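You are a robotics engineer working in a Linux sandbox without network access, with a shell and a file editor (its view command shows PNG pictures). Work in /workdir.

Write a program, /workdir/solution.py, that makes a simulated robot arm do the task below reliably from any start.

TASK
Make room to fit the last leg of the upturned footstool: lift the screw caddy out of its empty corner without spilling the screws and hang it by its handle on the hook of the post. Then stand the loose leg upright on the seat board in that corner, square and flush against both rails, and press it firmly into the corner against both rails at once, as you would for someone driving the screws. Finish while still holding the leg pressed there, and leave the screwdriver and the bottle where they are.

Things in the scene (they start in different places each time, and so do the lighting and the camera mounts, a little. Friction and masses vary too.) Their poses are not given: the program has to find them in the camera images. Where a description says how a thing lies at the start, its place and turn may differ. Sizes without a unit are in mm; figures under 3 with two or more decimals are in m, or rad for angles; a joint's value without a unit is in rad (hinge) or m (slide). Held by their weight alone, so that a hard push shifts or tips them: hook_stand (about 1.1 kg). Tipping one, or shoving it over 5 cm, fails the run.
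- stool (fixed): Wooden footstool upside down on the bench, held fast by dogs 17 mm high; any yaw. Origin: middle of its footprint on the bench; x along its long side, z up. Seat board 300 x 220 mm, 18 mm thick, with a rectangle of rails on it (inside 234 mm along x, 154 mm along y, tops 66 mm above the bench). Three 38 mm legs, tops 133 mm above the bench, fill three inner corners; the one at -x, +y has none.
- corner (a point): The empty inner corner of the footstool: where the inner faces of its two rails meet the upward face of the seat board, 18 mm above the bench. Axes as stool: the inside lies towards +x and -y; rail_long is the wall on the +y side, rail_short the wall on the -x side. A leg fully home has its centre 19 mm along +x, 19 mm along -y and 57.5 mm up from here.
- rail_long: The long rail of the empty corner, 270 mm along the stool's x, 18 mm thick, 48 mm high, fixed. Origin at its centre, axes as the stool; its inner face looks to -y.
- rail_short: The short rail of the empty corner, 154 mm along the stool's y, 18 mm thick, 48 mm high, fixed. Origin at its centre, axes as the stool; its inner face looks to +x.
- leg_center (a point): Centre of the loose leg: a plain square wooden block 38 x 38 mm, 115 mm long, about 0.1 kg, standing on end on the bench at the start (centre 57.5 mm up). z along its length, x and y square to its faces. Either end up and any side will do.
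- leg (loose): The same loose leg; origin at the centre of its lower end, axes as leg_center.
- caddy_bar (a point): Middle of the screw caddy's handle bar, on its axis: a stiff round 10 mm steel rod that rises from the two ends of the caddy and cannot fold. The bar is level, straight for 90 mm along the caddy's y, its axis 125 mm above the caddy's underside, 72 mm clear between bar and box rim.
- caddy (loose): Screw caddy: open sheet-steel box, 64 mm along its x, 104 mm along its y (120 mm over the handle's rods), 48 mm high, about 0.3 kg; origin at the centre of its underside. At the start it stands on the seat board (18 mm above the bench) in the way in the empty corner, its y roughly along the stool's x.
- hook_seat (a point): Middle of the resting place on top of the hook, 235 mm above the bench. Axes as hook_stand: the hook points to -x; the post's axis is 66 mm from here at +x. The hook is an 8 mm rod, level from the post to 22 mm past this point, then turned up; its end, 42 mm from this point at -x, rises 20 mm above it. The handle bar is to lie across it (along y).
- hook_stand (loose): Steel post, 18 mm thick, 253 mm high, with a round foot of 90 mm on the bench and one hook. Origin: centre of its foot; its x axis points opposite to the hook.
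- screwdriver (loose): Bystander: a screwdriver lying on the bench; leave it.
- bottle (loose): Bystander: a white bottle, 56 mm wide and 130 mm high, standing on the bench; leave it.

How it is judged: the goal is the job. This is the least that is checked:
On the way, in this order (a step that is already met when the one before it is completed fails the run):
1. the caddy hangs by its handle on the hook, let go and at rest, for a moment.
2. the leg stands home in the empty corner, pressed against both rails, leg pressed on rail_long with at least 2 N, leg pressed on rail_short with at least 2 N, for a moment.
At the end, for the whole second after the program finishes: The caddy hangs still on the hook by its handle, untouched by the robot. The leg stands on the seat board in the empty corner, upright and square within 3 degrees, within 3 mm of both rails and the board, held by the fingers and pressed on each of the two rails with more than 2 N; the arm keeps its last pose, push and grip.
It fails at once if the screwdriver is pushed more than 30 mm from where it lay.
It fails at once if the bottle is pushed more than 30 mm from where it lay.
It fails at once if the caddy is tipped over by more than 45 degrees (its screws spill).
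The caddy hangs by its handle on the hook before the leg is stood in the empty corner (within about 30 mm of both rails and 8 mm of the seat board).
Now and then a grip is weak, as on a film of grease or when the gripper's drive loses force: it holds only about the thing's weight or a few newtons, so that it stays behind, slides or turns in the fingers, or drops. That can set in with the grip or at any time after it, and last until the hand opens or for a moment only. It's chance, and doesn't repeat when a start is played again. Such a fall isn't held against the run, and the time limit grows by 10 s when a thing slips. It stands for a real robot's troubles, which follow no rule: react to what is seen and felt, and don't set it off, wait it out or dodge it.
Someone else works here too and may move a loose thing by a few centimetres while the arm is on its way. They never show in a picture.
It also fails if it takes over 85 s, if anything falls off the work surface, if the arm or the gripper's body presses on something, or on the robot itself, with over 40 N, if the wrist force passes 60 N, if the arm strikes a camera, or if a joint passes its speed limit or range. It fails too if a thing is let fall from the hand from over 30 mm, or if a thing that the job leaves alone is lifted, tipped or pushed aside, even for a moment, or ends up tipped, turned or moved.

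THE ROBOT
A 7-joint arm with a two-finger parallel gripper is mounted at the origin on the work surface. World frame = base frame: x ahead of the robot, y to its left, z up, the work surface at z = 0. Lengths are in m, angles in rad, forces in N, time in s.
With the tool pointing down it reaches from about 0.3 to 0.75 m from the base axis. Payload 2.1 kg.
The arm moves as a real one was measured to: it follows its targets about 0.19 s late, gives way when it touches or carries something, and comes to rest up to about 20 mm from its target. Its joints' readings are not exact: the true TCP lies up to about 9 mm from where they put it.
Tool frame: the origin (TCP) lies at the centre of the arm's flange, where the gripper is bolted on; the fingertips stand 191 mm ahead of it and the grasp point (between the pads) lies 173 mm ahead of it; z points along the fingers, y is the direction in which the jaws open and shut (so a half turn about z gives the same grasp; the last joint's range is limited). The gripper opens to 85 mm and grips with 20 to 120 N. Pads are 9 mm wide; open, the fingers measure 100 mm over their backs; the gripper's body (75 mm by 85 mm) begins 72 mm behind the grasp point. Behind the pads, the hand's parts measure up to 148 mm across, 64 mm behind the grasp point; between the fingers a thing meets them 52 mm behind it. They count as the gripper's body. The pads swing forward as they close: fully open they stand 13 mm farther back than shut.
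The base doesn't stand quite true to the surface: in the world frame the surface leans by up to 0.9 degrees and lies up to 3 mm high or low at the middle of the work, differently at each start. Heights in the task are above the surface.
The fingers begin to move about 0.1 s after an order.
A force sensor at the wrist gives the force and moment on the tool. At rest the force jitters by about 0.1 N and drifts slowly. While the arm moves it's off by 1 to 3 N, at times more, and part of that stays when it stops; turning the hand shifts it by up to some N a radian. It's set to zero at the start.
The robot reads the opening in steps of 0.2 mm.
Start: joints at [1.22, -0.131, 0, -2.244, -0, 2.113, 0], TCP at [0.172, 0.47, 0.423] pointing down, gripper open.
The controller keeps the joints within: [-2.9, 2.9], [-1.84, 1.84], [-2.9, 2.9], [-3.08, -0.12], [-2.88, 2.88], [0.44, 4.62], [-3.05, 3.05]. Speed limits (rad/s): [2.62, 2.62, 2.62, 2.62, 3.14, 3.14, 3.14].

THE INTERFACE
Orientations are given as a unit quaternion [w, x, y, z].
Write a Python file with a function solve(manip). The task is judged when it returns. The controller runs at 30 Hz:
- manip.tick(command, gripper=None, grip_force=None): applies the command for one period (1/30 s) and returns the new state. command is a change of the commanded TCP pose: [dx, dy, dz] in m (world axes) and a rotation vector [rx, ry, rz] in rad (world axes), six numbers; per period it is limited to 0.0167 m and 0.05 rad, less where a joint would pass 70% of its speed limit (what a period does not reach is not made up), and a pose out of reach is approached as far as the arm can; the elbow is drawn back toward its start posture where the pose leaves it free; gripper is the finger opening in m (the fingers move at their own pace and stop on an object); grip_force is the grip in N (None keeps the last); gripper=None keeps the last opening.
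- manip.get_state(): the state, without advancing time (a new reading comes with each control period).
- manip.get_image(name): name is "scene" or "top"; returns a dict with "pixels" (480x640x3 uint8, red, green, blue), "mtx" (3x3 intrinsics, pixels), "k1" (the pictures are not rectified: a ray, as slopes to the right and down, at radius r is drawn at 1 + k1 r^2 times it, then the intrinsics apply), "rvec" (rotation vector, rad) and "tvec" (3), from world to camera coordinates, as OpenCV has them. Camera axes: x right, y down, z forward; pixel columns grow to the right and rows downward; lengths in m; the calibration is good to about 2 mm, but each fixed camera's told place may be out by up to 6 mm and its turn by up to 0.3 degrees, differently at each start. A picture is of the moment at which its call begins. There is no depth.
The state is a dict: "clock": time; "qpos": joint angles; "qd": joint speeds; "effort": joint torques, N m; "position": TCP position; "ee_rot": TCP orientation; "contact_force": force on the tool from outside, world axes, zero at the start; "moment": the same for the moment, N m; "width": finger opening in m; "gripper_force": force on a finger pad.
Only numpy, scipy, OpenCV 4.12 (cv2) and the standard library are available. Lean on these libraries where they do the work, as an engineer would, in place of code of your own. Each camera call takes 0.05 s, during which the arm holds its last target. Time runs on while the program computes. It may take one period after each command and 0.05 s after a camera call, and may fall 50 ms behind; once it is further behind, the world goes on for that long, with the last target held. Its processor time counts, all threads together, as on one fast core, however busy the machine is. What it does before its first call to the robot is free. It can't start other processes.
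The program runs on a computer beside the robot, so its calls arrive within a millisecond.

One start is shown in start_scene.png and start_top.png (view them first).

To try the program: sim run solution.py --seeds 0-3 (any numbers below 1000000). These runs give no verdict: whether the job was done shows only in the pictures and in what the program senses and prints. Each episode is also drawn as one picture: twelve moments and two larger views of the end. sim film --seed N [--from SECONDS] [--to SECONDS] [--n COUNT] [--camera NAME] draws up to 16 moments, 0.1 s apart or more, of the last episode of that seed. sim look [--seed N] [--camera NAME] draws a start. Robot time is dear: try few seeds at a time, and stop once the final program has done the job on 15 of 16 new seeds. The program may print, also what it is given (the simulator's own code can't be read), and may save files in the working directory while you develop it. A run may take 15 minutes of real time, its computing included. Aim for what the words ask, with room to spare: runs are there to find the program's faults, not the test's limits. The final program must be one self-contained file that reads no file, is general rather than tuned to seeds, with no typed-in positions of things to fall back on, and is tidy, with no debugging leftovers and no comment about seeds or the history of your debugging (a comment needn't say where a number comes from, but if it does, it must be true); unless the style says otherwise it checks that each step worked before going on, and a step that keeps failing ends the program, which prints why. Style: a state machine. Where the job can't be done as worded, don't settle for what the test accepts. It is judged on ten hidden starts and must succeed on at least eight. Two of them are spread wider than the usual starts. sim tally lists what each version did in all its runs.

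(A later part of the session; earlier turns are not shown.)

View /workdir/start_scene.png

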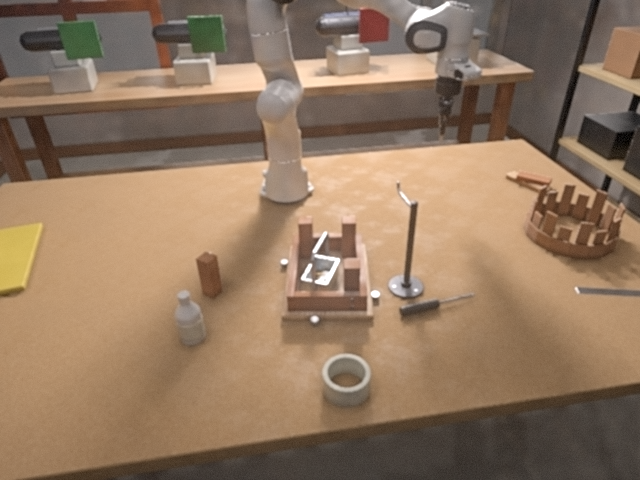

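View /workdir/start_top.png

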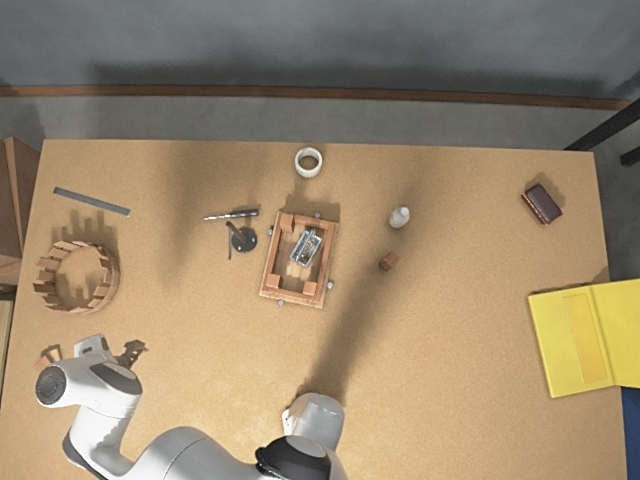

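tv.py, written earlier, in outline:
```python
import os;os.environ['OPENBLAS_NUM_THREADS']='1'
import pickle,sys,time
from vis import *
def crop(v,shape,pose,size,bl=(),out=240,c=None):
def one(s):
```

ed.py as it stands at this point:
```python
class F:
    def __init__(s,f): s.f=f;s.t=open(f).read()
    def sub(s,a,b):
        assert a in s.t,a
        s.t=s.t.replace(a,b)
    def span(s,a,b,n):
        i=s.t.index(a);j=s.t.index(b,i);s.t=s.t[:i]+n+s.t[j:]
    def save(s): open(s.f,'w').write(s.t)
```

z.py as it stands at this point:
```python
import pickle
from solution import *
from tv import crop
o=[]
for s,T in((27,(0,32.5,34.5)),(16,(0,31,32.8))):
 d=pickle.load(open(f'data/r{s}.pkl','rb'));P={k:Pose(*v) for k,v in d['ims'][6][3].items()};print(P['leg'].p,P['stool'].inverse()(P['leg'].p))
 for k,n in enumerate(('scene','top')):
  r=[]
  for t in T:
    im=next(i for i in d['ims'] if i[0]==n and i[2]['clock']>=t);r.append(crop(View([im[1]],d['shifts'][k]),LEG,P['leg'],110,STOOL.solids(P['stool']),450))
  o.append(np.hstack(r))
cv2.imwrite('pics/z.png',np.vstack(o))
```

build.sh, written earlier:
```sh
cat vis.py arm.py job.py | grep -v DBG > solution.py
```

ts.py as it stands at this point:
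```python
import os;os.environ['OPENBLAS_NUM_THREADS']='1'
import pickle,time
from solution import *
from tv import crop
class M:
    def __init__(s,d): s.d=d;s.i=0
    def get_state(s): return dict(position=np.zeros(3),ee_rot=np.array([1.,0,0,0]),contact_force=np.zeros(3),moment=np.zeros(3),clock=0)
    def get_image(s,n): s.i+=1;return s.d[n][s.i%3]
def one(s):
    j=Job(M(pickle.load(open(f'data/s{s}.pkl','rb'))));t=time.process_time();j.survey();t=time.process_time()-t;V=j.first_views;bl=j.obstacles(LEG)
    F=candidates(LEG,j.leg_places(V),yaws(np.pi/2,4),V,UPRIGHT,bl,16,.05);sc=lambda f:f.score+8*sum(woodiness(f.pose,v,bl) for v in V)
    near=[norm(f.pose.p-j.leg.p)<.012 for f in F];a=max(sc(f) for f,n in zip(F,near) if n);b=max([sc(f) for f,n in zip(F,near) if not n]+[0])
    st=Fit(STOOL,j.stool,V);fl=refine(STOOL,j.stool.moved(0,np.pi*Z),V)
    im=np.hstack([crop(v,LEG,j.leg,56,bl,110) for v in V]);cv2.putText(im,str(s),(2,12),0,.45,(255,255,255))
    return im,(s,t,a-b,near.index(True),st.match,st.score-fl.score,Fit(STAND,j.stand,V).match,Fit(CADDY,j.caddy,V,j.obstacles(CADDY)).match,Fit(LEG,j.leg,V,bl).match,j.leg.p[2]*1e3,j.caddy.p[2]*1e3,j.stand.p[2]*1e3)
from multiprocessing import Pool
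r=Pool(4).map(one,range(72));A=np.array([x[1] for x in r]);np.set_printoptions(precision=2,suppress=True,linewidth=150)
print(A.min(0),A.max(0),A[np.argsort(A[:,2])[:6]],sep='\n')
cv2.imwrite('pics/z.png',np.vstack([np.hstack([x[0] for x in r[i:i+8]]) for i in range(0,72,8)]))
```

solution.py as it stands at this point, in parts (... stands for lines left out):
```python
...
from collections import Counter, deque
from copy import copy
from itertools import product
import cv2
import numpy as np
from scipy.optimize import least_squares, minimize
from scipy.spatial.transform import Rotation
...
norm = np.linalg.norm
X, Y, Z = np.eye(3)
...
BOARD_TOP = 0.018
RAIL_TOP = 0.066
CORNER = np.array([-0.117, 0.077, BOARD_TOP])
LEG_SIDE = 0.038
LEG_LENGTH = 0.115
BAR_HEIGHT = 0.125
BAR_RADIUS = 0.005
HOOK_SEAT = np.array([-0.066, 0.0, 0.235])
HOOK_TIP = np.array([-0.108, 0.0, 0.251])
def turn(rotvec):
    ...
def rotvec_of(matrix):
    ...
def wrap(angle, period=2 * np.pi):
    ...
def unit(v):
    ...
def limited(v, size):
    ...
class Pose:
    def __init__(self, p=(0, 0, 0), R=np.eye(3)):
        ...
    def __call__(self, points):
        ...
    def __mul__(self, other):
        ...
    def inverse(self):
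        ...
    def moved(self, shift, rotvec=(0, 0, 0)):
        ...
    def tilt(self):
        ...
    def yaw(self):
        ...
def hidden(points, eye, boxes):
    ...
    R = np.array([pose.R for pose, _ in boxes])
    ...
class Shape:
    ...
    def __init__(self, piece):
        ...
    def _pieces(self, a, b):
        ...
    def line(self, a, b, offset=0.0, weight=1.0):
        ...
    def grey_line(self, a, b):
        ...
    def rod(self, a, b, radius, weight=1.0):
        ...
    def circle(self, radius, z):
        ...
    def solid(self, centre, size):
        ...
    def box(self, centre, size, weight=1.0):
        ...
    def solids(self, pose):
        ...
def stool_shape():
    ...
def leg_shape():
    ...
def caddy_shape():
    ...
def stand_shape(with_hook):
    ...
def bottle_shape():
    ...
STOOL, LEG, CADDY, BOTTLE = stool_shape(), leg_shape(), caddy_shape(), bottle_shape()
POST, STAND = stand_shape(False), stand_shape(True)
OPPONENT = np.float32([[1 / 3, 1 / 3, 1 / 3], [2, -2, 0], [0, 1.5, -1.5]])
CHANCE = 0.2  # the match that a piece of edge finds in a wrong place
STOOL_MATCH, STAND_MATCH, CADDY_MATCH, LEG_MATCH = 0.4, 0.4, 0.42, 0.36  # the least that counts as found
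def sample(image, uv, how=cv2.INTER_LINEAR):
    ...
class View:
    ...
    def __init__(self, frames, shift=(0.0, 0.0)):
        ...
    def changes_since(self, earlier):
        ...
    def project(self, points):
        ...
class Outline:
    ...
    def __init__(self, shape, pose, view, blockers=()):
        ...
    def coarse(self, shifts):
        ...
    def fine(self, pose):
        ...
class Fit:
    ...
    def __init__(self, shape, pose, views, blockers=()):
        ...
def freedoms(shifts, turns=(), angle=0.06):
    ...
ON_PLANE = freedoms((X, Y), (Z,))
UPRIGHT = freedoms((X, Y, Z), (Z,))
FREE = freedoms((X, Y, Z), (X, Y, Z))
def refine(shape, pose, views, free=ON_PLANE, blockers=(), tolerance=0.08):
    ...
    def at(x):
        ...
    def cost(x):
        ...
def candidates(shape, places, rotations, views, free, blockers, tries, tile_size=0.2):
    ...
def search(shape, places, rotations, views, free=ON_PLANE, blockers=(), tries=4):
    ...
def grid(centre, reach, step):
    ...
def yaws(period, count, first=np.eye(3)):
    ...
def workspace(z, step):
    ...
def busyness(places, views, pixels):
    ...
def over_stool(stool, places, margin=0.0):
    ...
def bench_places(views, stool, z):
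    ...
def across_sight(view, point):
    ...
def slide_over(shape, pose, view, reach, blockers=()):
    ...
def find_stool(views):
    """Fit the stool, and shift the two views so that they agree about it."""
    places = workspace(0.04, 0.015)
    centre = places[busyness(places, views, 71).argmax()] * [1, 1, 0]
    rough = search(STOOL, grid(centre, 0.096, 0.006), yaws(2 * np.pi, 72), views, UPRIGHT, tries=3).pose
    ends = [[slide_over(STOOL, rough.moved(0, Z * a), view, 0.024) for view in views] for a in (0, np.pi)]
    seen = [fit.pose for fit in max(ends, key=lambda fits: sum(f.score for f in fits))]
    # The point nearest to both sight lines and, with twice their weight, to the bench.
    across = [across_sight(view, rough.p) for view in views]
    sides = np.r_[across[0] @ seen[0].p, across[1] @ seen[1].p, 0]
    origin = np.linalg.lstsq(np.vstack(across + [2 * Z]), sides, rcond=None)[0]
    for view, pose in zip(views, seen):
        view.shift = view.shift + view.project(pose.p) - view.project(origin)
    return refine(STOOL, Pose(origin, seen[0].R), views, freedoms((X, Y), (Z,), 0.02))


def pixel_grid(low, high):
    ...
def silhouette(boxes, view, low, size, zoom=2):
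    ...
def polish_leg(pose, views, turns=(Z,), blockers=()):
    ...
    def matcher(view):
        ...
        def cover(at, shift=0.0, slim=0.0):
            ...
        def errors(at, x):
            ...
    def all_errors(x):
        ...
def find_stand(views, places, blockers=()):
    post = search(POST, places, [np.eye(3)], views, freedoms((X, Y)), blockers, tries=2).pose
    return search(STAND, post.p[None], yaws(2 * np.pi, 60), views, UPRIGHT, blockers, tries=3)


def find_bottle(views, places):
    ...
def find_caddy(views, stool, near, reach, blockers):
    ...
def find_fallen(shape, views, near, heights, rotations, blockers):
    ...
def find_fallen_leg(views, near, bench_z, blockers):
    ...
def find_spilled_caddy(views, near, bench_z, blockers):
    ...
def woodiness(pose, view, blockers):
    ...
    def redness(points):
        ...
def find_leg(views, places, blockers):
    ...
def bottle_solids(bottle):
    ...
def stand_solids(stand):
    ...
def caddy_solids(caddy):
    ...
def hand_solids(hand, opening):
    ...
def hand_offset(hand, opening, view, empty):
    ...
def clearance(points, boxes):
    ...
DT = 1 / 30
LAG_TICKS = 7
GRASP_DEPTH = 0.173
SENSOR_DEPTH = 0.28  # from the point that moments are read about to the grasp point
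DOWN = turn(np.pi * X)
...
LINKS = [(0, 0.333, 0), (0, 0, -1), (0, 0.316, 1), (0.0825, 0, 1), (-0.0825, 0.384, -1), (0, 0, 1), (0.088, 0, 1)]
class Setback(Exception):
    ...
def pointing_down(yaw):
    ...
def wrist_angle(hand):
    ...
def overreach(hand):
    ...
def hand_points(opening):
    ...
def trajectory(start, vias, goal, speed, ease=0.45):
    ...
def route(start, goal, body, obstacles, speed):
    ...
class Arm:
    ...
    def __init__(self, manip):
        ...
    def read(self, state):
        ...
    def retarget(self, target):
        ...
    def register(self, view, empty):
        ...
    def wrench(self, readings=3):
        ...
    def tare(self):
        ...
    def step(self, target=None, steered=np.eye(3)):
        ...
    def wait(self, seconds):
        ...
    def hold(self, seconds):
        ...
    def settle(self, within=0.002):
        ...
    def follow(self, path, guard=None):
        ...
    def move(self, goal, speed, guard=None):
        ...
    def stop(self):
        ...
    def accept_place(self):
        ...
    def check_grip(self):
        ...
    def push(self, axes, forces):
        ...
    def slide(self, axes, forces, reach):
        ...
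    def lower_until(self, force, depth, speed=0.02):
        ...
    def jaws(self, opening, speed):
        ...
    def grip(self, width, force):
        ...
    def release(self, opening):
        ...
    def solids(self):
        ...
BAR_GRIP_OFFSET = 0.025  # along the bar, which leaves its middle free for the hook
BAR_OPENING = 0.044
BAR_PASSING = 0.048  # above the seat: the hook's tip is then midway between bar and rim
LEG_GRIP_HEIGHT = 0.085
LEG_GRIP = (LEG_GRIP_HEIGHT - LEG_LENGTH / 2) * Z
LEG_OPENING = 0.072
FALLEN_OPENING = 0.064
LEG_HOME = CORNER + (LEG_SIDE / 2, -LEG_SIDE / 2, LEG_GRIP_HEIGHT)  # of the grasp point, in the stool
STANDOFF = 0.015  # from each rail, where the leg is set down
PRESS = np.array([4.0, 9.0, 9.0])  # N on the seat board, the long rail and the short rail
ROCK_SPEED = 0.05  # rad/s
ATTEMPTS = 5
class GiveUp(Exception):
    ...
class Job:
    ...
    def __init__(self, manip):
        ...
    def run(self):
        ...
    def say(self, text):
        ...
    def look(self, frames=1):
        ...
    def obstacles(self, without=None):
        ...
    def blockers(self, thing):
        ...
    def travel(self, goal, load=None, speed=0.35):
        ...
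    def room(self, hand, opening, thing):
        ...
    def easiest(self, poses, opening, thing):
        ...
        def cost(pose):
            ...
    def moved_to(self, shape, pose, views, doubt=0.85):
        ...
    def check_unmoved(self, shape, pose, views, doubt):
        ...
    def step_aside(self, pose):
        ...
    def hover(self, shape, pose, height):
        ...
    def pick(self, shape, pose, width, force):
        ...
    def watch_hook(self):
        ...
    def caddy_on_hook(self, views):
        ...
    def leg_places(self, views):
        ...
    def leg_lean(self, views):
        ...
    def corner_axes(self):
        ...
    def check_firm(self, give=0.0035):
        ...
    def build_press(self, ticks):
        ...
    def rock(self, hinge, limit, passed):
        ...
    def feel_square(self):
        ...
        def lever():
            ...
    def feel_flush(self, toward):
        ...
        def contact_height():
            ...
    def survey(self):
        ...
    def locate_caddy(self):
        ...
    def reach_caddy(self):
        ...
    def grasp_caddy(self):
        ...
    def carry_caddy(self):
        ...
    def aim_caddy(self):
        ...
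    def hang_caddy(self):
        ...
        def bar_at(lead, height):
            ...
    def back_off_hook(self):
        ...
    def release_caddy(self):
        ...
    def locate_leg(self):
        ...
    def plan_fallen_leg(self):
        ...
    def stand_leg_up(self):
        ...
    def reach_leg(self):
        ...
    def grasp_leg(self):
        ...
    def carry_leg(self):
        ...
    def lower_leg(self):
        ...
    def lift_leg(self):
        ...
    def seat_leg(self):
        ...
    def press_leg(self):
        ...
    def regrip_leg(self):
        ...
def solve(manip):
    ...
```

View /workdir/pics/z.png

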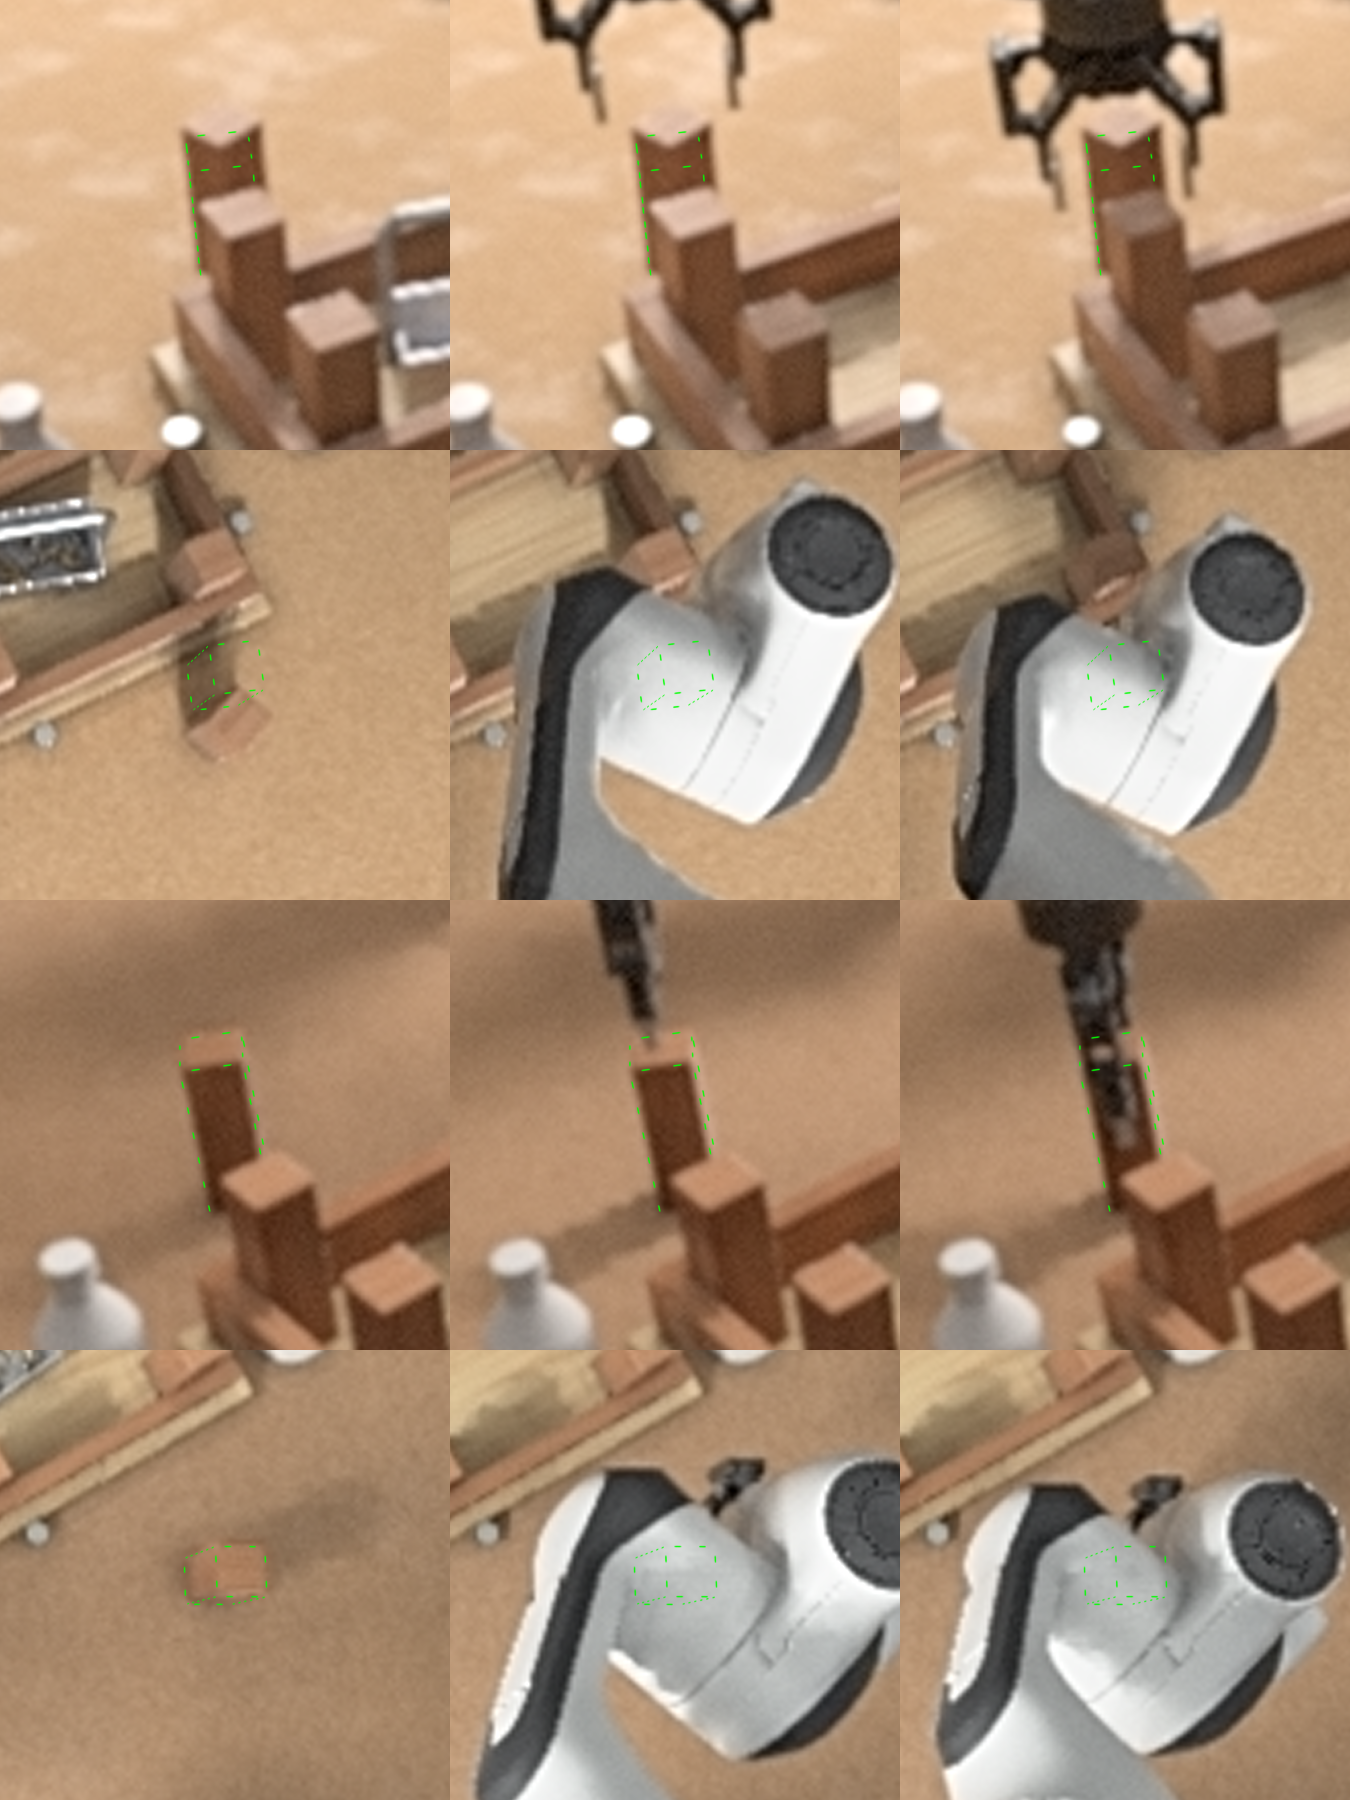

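```bash
cd /workdir; sed -i 's/^from tv import crop/from tv import crop\nimport solution;solution.STOOL_MATCH=solution.CADDY_MATCH=solution.STAND_MATCH=0/' ts.py; echo "print(A[np.argsort(A[:,4])[:4]],A[np.argsort(A[:,6])[:2]],A[np.argsort(A[:,7])[:2]],sep='\n')" >> ts.py; python3 ts.py
```

View /workdir/pics/z.png

```text
[  0.     1.76   2.98   0.     0.24  -0.67   0.5    0.36   0.43  47.82 140.1   -6.78]
[ 71.     2.04  20.01   3.     0.59  17.39   0.62   0.76   0.67  65.47 149.62   8.05]
[[ 17.     1.87   2.98   0.     0.53  12.6    0.54   0.71   0.52  53.86 145.18   6.06]
 [ 19.     1.89   3.2    1.     0.53   6.93   0.6    0.69   0.49  56.82 146.22   2.04]
 [  1.     1.83   3.57   0.     0.55  11.44   0.59   0.71   0.55  57.41 141.95  -2.02]
 [  4.     1.86   3.6    0.     0.53   7.26   0.58   0.63   0.5   57.92 144.11   2.26]
 [ 11.     2.03   3.77   0.     0.59  13.42   0.56   0.69   0.53  58.8  142.66  -2.04]
 [ 50.     1.86   3.85   0.     0.48  12.76   0.55   0.65   0.48  55.38 143.69   0.74]]
[[ 71.     1.93   5.07   0.     0.24  -0.67   0.5    0.36   0.52  52.49 140.1   -2.61]
 [ 50.     1.86   3.85   0.     0.48  12.76   0.55   0.65   0.48  55.38 143.69   0.74]
 [ 31.     1.92   8.09   0.     0.49   9.1    0.6    0.68   0.47  53.63 146.51   0.28]
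 [ 60.     1.93   6.78   0.     0.49  11.35   0.5    0.66   0.43  57.88 144.13   1.9 ]]
[[ 60.     1.93   6.78   0.     0.49  11.35   0.5    0.66   0.43  57.88 144.13   1.9 ]
 [ 71.     1.93   5.07   0.     0.24  -0.67   0.5    0.36   0.52  52.49 140.1   -2.61]]
[[ 71.     1.93   5.07   0.     0.24  -0.67   0.5    0.36   0.52  52.49 140.1   -2.61]
 [ 41.     1.89   5.74   0.     0.54  12.79   0.55   0.6    0.51  65.47 143.06   4.46]]
```

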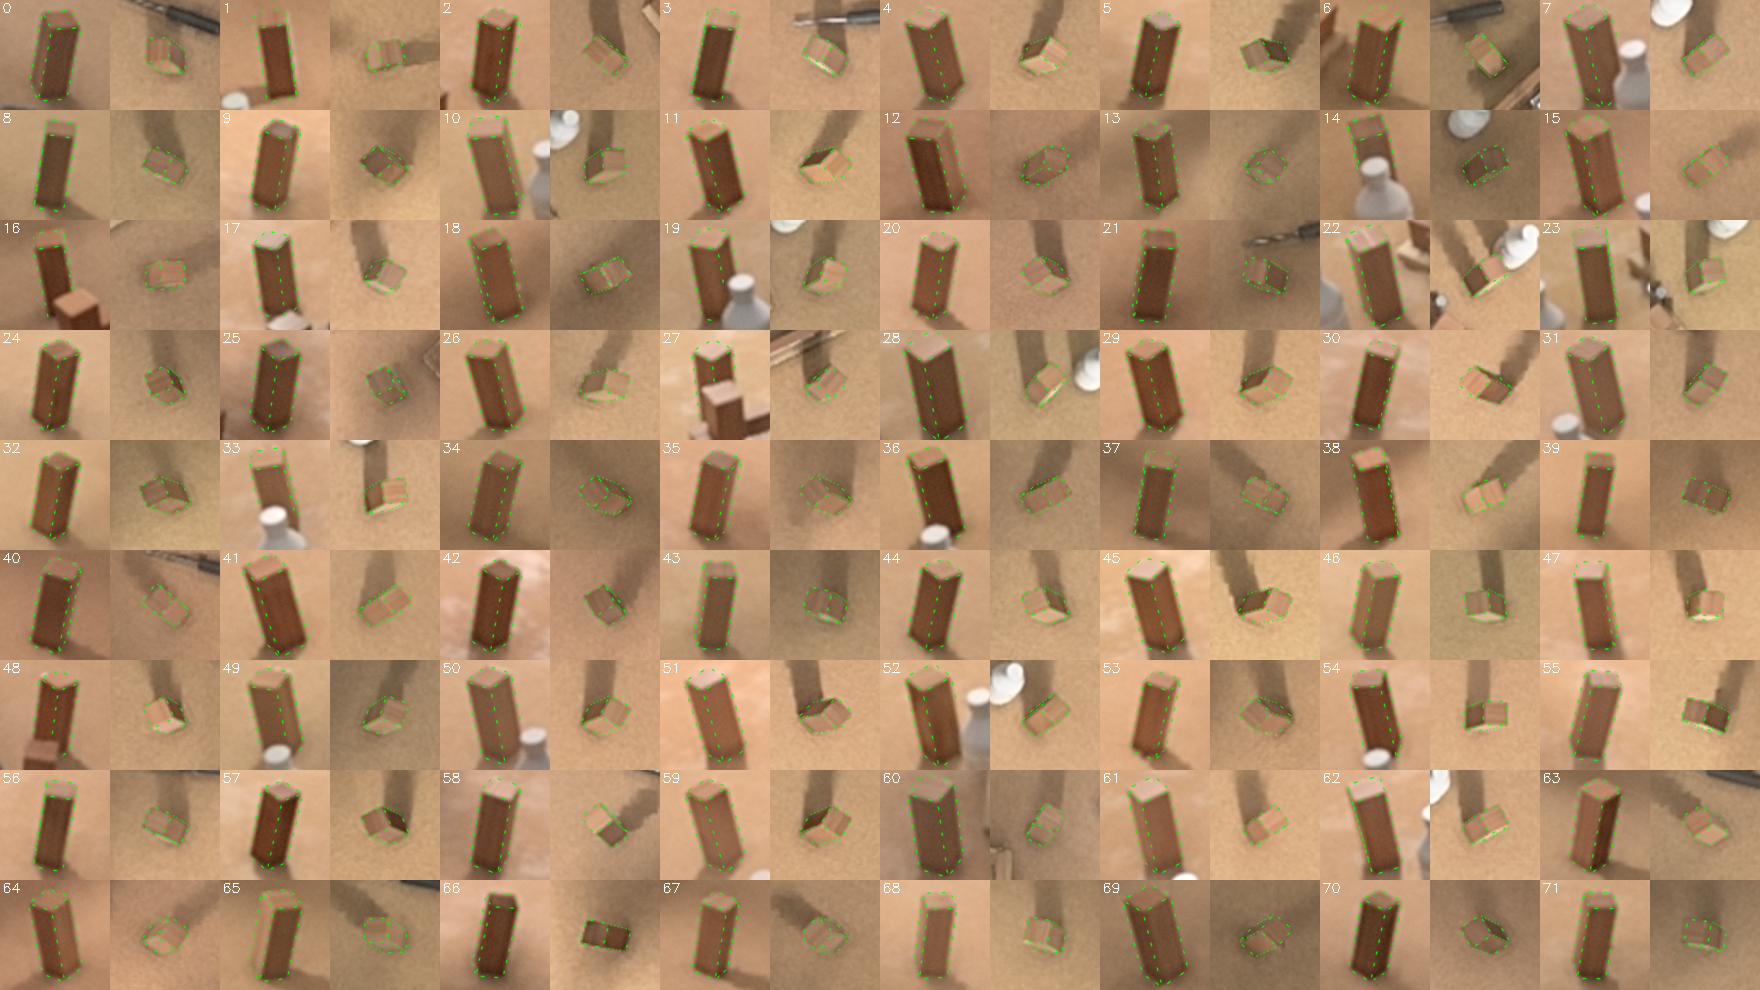

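```bash
cd /workdir; python3 - <<'E'
from ed import F
f=F('vis.py')
f.span("    centre = places[busyness(places, views, 71)","    ends = ",'''    busy, fits = busyness(places, views, 71), []
    while len(fits) < 8 and not any(fit.match > STOOL_MATCH for fit in fits):
        centre = places[busy.argmax()] * [1, 1, 0]
        busy[norm(places - centre, axis=1) < 0.13] = 0
        fits.append(search(STOOL, grid(centre, 0.096, 0.006), yaws(2 * np.pi, 72), views, UPRIGHT, tries=3))
    rough = max(fits, key=lambda fit: fit.score).pose
''')
f.sub("freedoms((X, Y)), blockers, tries=2).pose","freedoms((X, Y)), blockers).pose")
f.save()
E
bash build.sh; python3 ts.py | head -2; awk 'length>120' solution.py; grep -c DBG solution.py
cat > fin.sh <<'E'
sim run solution.py --seeds $1 | tee -a final.log | awk 'NF==3&&$2=="s"{next} /printed:/{next} {sub(/\(forces.*limit\)/,"");print}'
E
bash fin.sh 100-107
```

```text
[  0.     1.79   2.98   0.     0.24  -0.67   0.5    0.36   0.43  47.82 140.1   -6.78]
[ 71.     2.19  20.01   3.     0.59  17.39   0.62   0.76   0.67  65.47 149.62   8.05]
0
seed 100: ran (48.78 s, 3.02 s of it while the program computed)
  peaks : {'wrist_N': 15.9, 'joint_speed': 0.33}
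     47.5 s  done: pressing with 9.3 N and 9.0 N on the rails, 3.0 N down
seed 101: ran (49.57 s, 2.97 s of it while the program computed)
  peaks : {'wrist_N': 14.62, 'joint_speed': 0.4}
     48.3 s  done: pressing with 8.4 N and 8.6 N on the rails, 3.9 N down
seed 102: ran (61.03 s, 3.59 s of it while the program computed)
  peaks : {'wrist_N': 16.36, 'joint_speed': 0.35}; upsets: ['hook_stand was moved 26 mm at 20.8 s']
     21.8 s  setback: the hook has been moved
     59.7 s  done: pressing with 9.2 N and 8.8 N on the rails, 3.3 N down
seed 103: ran (59.85 s, 3.88 s of it while the program computed)
  peaks : {'wrist_N': 15.55, 'joint_speed': 0.36}; upsets: ['hook_stand was moved 18 mm at 19.6 s']
     20.7 s  setback: the hook has been moved
     58.5 s  done: pressing with 9.1 N and 9.5 N on the rails, 3.6 N down
seed 104: ran (57.78 s, 3.14 s of it while the program computed)
  peaks : {'wrist_N': 18.21, 'joint_speed': 0.37}
     39.8 s  the leg has shifted in the fingers
     56.5 s  done: pressing with 9.2 N and 9.7 N on the rails, 2.8 N down
seed 105: ran (49.79 s, 2.86 s of it while the program computed)
  peaks : {'wrist_N': 14.06, 'joint_speed': 0.47}; upsets: ['hook_stand was moved 29 mm at 36.2 s']
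     48.5 s  done: pressing with 9.1 N and 8.1 N on the rails, 3.7 N down
seed 106: ran (49.56 s, 2.79 s of it while the program computed)
  peaks : {'wrist_N': 14.32, 'joint_speed': 0.44}
     48.3 s  done: pressing with 9.0 N and 9.4 N on the rails, 4.8 N down
seed 107: ran (47.87 s, 2.73 s of it while the program computed)
  peaks : {'wrist_N': 15.0, 'joint_speed': 0.41}
     46.6 s  done: pressing with 8.8 N and 9.4 N on the rails, 4.5 N down
seed 100 drawn, picture: /workdir/pics/film_119_100.png
seed 101 drawn, picture: /workdir/pics/film_119_101.png
seed 102 drawn, picture: /workdir/pics/film_119_102.png
seed 103 drawn, picture: /workdir/pics/film_119_103.png
seed 104 drawn, picture: /workdir/pics/film_119_104.png
seed 105 drawn, picture: /workdir/pics/film_119_105.png
seed 106 drawn, picture: /workdir/pics/film_119_106.png
seed 107 drawn, picture: /workdir/pics/film_119_107.png
8 run
```

```bash
cd /workdir; cat > z.py <<'E'
import pickle
from solution import *
from tv import crop
d=pickle.load(open('data/s71.pkl','rb'));V=[View(d[n]) for n in('scene','top')];p=workspace(.04,.015);c=p[busyness(p,V,71).argmax()]*[1,1,0];print(c)
F=candidates(STOOL,grid(c,.096,.006),yaws(2*np.pi,72),V,UPRIGHT,(),8)
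for f in F:print(f.pose.p,f.pose.yaw,f.match,f.score)
for v in V:
  for a in(0,np.pi): f=slide_over(STOOL,F[0].pose.moved(0,a*Z),v,.024);print(f.pose.p,f.match,f.score,across_sight(v,f.pose.p))
f=find_stool(V);print(f.pose.p,f.pose.yaw,f.match,V[0].shift)
cv2.imwrite('pics/z.png',np.hstack([crop(v,STOOL,f.pose,300,(),700) for v in V]))
E
python3 z.py; cat > ends.py <<'E'
import cv2,glob,sys,os,numpy as np
r=[cv2.imread(max(glob.glob(f'pics/film_*_{s}.png'),key=os.path.getmtime))[755:1085,680:1130] for s in range(int(sys.argv[1]),int(sys.argv[1])+8)]
cv2.imwrite('pics/e.png',np.vstack([np.hstack(r[:4]),np.hstack(r[4:])]))
E
python3 ends.py 100
```

View /workdir/pics/z.png

View /workdir/pics/e.png

```text
[0.81 0.06 0.  ]
[ 0.72615625 -0.03582364  0.00116573] 1.4963803094247403 0.23492423467384643 9.838996485857926
[ 8.01146177e-01 -3.30829153e-02  7.73913274e-05] 0.8897442294270486 0.20813444178860502 2.3927179438300605
[ 0.85723487  0.08340076 -0.01473516] 1.5482047190019292 0.2171245668340358 5.087903740978206
[ 0.71459582 -0.03697783  0.00127414] 1.4133339668191574 0.2364287301020426 10.225358164753086
[ 7.98238247e-01 -3.59059167e-02 -5.86736441e-04] -2.252561073742836 0.2043858335753517 1.310127347750317
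[ 8.02982655e-01 -3.80014890e-02  7.91405892e-04] 0.8144313900476565 0.2085817659466734 2.505318064385385
[ 0.87130692 -0.03554081  0.00115771] 1.3316196482700389 0.1574901328316745 -11.450032477593496
[ 0.832106   -0.00733072  0.0020554 ] 1.2978922805952493 0.16848028059212028 -8.335689699477317
[ 0.73249281 -0.03753178 -0.00480069] 0.26908089443290295 10.341709328593328 [[ 0.03321035  0.99934119  0.01463766]
 [-0.73787709  0.01463766  0.67477636]]
[ 7.27694174e-01 -3.24354180e-02 -1.01525019e-04] 0.26903525524038474 11.026803962016281 [[ 0.03801681  0.99913903  0.0166109 ]
 [-0.73346683  0.0166109   0.67952225]]
[ 0.72568469 -0.03687906  0.0010847 ] 0.21155054621708 1.5475170609358777 [[ 0.0548521   0.99765867 -0.04084646]
 [ 0.95693911 -0.04084646  0.28740059]]
[ 0.71288564 -0.01810558 -0.00379363] 0.2041842232066098 0.5481806641740405 [[ 0.04083749  0.99869248 -0.03075107]
 [ 0.96044209 -0.03075107  0.27677675]]
[ 0.62232836  0.02918046 -0.00126834] 0.8439877797858283 0.48227008641714536 [-0.42815734  2.45573527]
```

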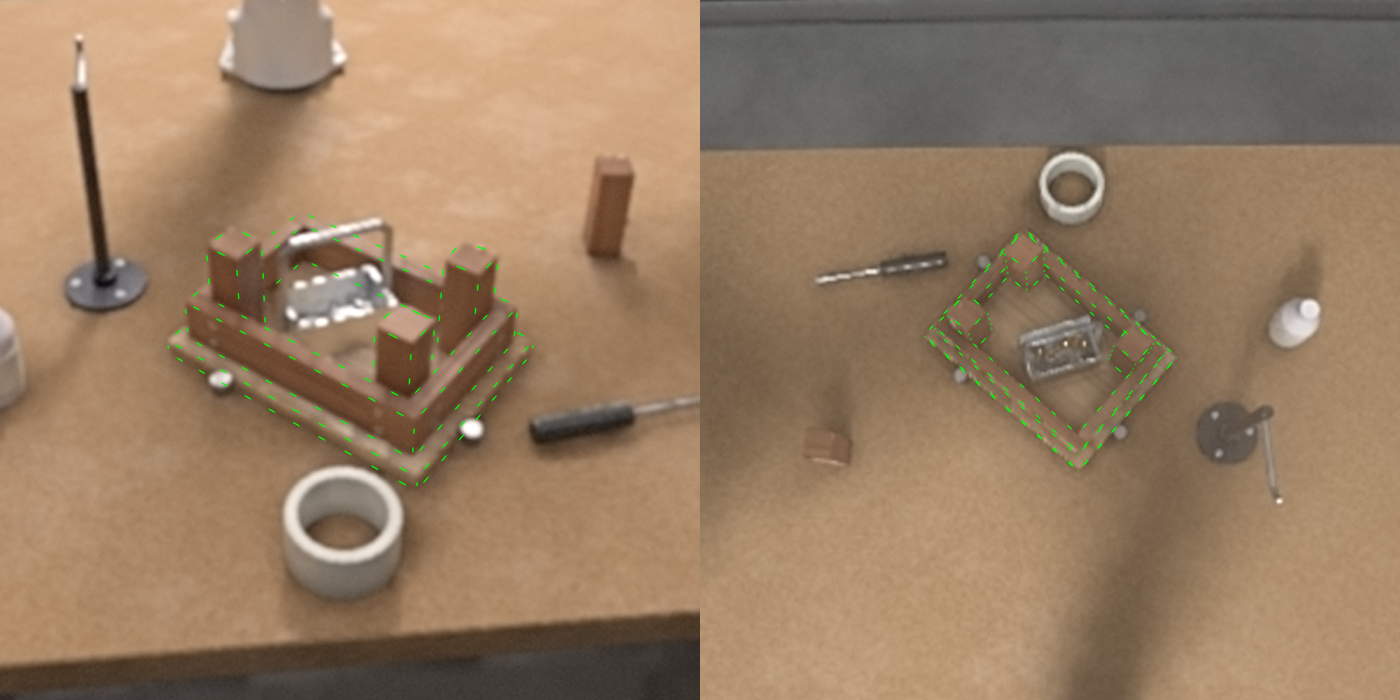

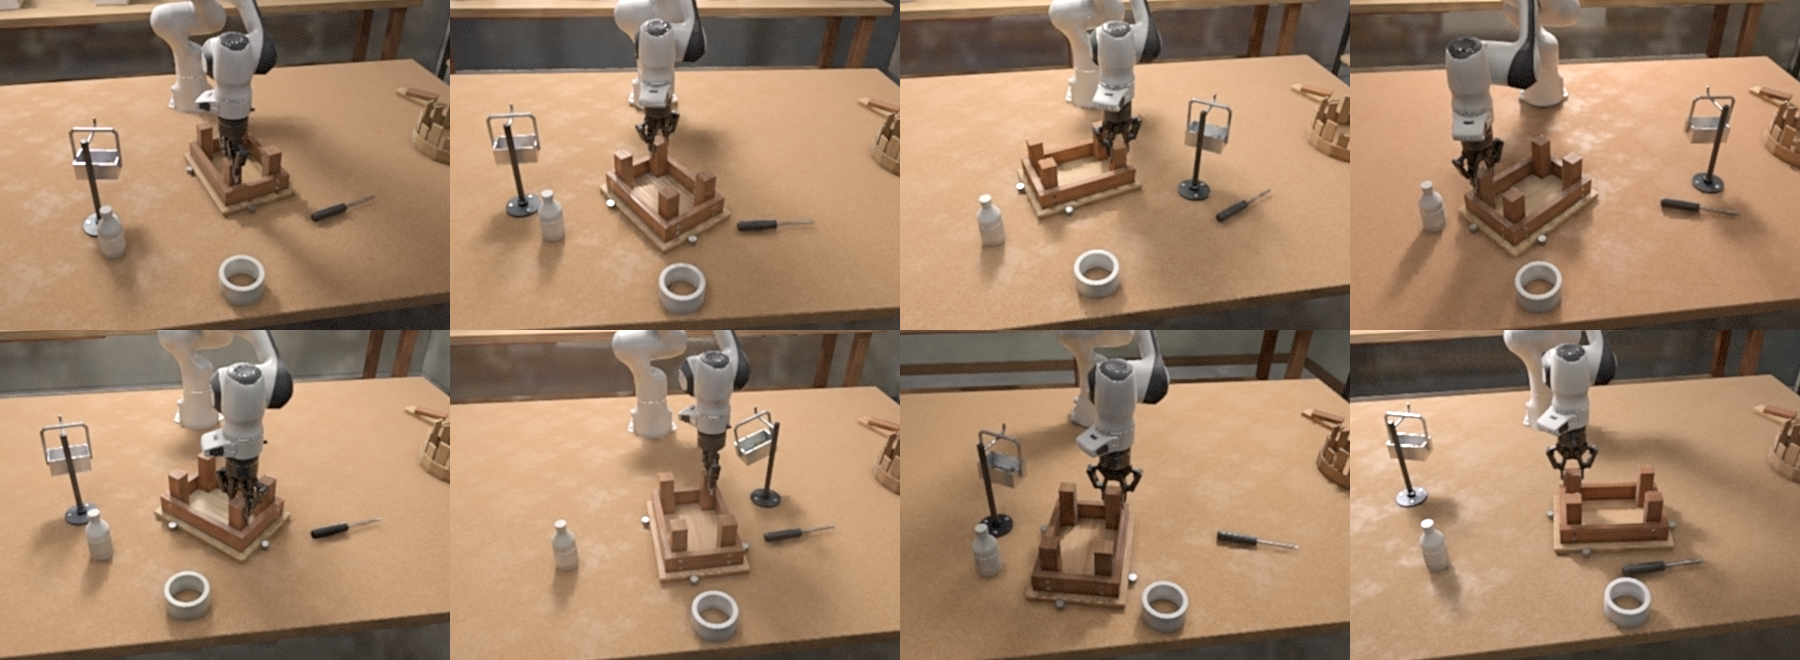

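```bash
cd /workdir; f=$(sim film --seed 105 --from 48.4 --to 49.7 --n 9 | awk '{print $NF}'); cp $f pics/f.png; python3 -c "
import cv2;print(cv2.imread('pics/f.png').shape)"
```

View /workdir/pics/f.png

```text
(900, 1200, 3)
```

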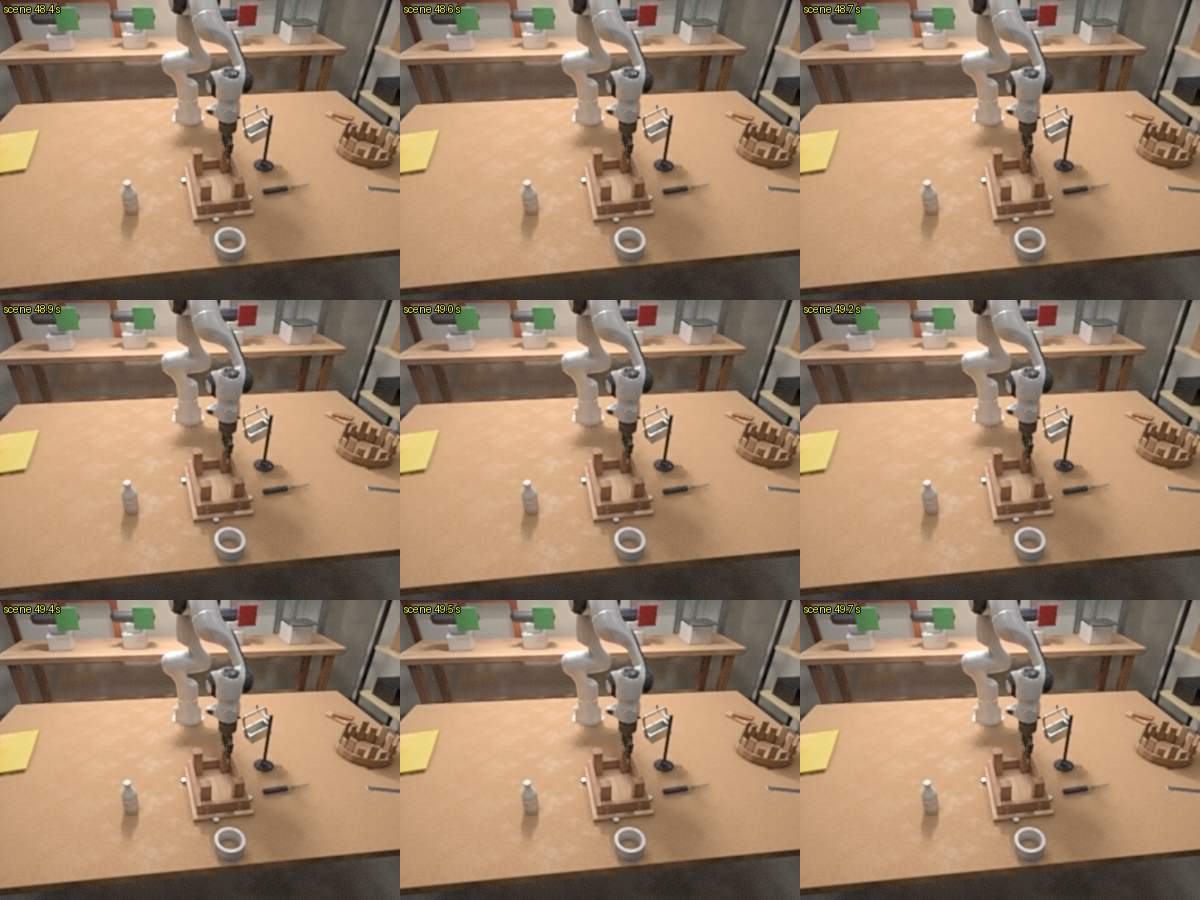

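```bash
cd /workdir; cat > z.py <<'E'
import cv2,numpy as np,sys
I=cv2.imread(sys.argv[1],0).astype(float);F=np.array([I[y*300:y*300+300,x*400:x*400+400] for y in range(3) for x in range(3)]);S=F.std(0)
print('caddy',S[105:140,243:272].max().round(1),'stool (fixed)',S[170:215,190:245].max().round(1))
E
python3 z.py pics/f.png; for t in "36.4 37.7" "40 41.3"; do set -- $t; python3 z.py $(sim film --seed 105 --from $1 --to $2 --n 9 | awk '{print $NF}'); done; bash fin.sh 108-115; python3 ends.py 108; sim tally | tail -8
```

View /workdir/pics/e.png

```text
caddy 9.2 stool (fixed) 0.5
caddy 61.1 stool (fixed) 21.1
caddy 60.4 stool (fixed) 11.3
seed 108: ran (57.88 s, 3.55 s of it while the program computed)
  peaks : {'wrist_N': 16.28, 'joint_speed': 0.33}; upsets: ['hook_stand was moved 27 mm at 18.2 s']
     18.7 s  setback: the hook has been moved
     56.6 s  done: pressing with 9.4 N and 8.6 N on the rails, 3.2 N down
seed 109: ran (46.68 s, 3.17 s of it while the program computed)
  peaks : {'wrist_N': 18.07, 'joint_speed': 0.45}
     45.4 s  done: pressing with 8.9 N and 9.2 N on the rails, 3.4 N down
seed 110: ran (47.24 s, 3.04 s of it while the program computed)
  peaks : {'wrist_N': 14.16, 'joint_speed': 0.43}
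     45.9 s  done: pressing with 10.0 N and 8.8 N on the rails, 3.6 N down
seed 111: ran (49.0 s, 3.33 s of it while the program computed)
  peaks : {'wrist_N': 15.83, 'joint_speed': 0.36}
     47.7 s  done: pressing with 9.2 N and 9.6 N on the rails, 4.7 N down
seed 112: ran (50.03 s, 2.9 s of it while the program computed)
  peaks : {'wrist_N': 17.84, 'joint_speed': 0.25}
     48.7 s  done: pressing with 9.1 N and 9.4 N on the rails, 3.6 N down
seed 113: ran (48.23 s, 3.27 s of it while the program computed)
  peaks : {'wrist_N': 15.29, 'joint_speed': 0.46}
     46.9 s  done: pressing with 9.0 N and 9.2 N on the rails, 4.4 N down
seed 114: ran (48.91 s, 3.17 s of it while the program computed)
  peaks : {'wrist_N': 15.82, 'joint_speed': 0.35}
     47.6 s  done: pressing with 9.2 N and 9.0 N on the rails, 4.1 N down
seed 115: ran (48.89 s, 2.59 s of it while the program computed)
  peaks : {'wrist_N': 14.19, 'joint_speed': 0.33}
     47.6 s  done: pressing with 9.5 N and 9.2 N on the rails, 4.3 N down
seed 108 drawn, picture: /workdir/pics/film_127_108.png
seed 109 drawn, picture: /workdir/pics/film_127_109.png
seed 110 drawn, picture: /workdir/pics/film_127_110.png
seed 111 drawn, picture: /workdir/pics/film_127_111.png
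seed 112 drawn, picture: /workdir/pics/film_127_112.png
seed 113 drawn, picture: /workdir/pics/film_127_113.png
seed 114 drawn, picture: /workdir/pics/film_127_114.png
seed 115 drawn, picture: /workdir/pics/film_127_115.png
8 run
version 6, dev.py: 4 runs, on seeds 2-5; peak wrist force 17 N, highest fall 0 mm, largest shift of a thing to be left alone 0 mm
version 7, dev.py: 4 runs, on seeds 3-6; peak wrist force 18 N, highest fall 0 mm, largest shift of a thing to be left alone 0 mm
version 8, dev.py: 4 runs, on seeds 7-10; peak wrist force 19 N, highest fall 0 mm, largest shift of a thing to be left alone 0 mm
version 9, dev.py: 4 runs, on seeds 11-14; peak wrist force 18 N, highest fall 153 mm, largest shift of a thing to be left alone 0 mm
version 10, dev.py: 4 runs, on seeds 12-15; peak wrist force 16 N, highest fall 160 mm, largest shift of a thing to be left alone 0 mm
version 11, dev.py: 4 runs, on seeds 10-12,15; peak wrist force 18 N, highest fall 0 mm, largest shift of a thing to be left alone 0 mm
version 12, dev.py: 6 runs, on seeds 16-17,23,27-28,31; peak wrist force 18 N, highest fall 0 mm, largest shift of a thing to be left alone 0 mm
version 13, solution.py as it stands: 16 runs, on seeds 100-115; peak wrist force 18 N, highest fall 0 mm, largest shift of a thing to be left alone 0 mm
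```

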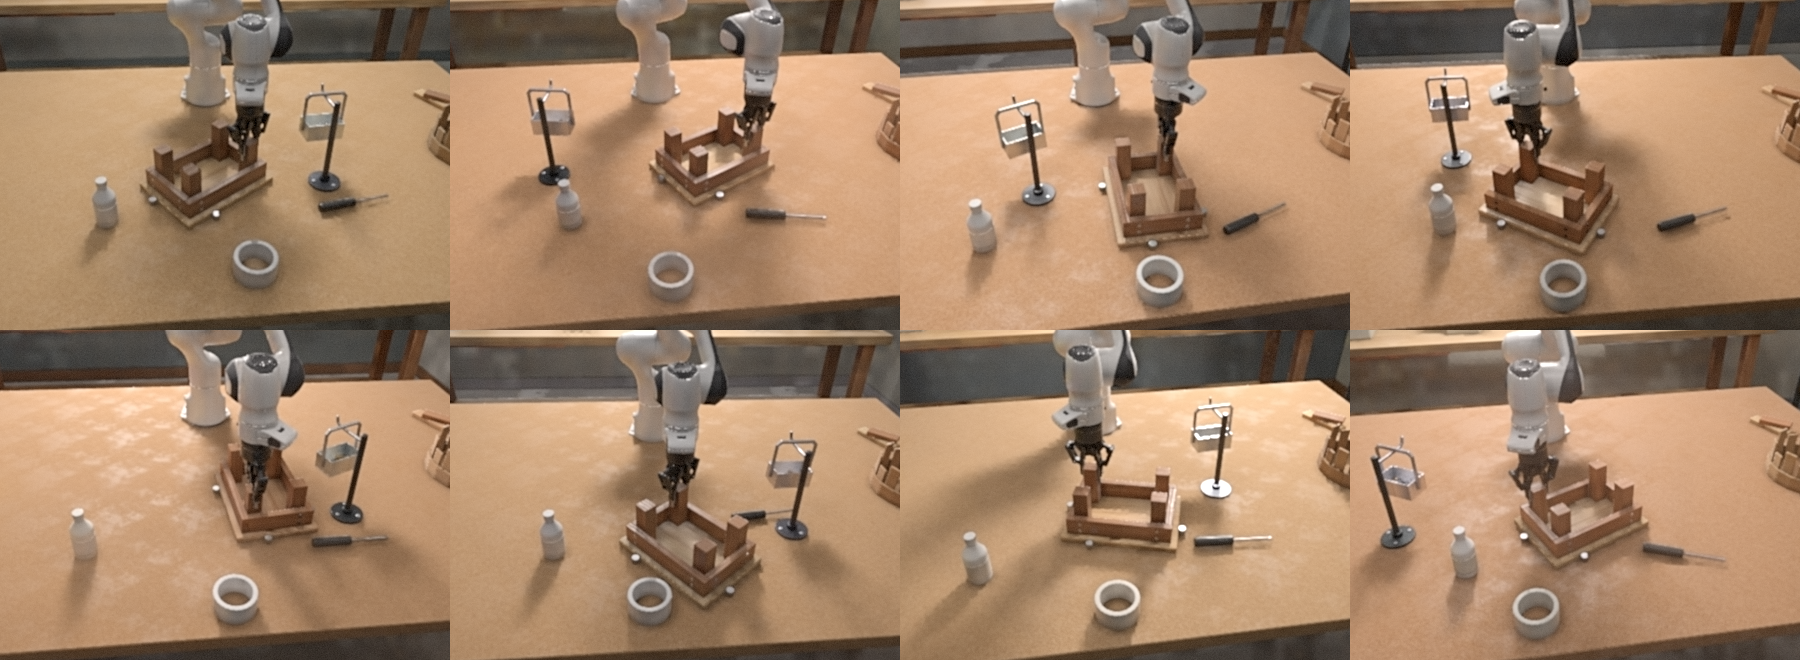

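```bash
cd /workdir; python3 - <<'E'
import re,subprocess,cv2,numpy as np
for s,T in re.findall(r'seed (\d+): ran \(([\d.]+) s',open('final.log').read()):
    T=float(T);f=subprocess.run(f'sim film --seed {s} --from {T-1.2:.1f} --to {T-.1:.1f} --n 9',shell=True,capture_output=True,text=True).stdout.split()[-1]
    I=cv2.imread(f,0).astype(float);S=np.array([I[y*300:y*300+300,x*400:x*400+400] for y in range(3) for x in range(3)]).std(0)[20:]
    print(s,S.max().round(1),(S>3).sum())
E
grep -n -i 'seed\|DBG\|open(' solution.py; head -16 solution.py
```

```text
100 5.3 4
101 1.2 0
102 5.7 7
103 13.9 18
104 3.5 1
105 20.7 31
106 1.4 0
107 5.2 4
108 7.5 4
109 1.6 0
110 2.7 0
111 2.3 0
112 10.4 8
113 8.5 11
114 1.1 0
115 3.7 4
"""Hang the screw caddy on its hook, then press the loose leg into the footstool's empty corner.

Things are found by fitting their edges to both camera pictures. The job itself is a state
machine (class Job); the last millimetres of each placing are done by touch.
"""
from collections import Counter, deque
from copy import copy
from itertools import product

import cv2
import numpy as np
from scipy.optimize import least_squares, minimize
from scipy.spatial.transform import Rotation

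cv2.setNumThreads(1)
norm = np.linalg.norm
```

```bash
cd /workdir; python3 - <<'E'
import subprocess,cv2,numpy as np
for s,T in((103,59.85),(105,49.79),(112,50.03),(105,41.4)):
    f=subprocess.run(f'sim film --seed {s} --from {T-1.2:.1f} --to {T-.1:.1f} --n 9',shell=True,capture_output=True,text=True).stdout.split()[-1]
    I=cv2.imread(f,0).astype(np.float32);F=np.array([I[y*300+20:y*300+300,x*400:x*400+400] for y in range(3) for x in range(3)])
    x,y=cv2.minMaxLoc(cv2.blur(F.std(0),(21,21)))[3];P=F[:,y-10:y+11,x-10:x+11].copy()
    d=np.array([cv2.findTransformECC(P.mean(0),p,np.eye(2,3,dtype=np.float32),cv2.MOTION_TRANSLATION)[1][:,2] for p in P])
    print(s,T,'peak-to-peak approx mm',(np.ptp(d,axis=0)*4).round(2))
E
```

```text
103 59.85 peak-to-peak approx mm [0.35 0.16]
105 49.79 peak-to-peak approx mm [0.22 0.19]
112 50.03 peak-to-peak approx mm [0.09 0.07]
105 41.4 peak-to-peak approx mm [13.07  2.21]
```

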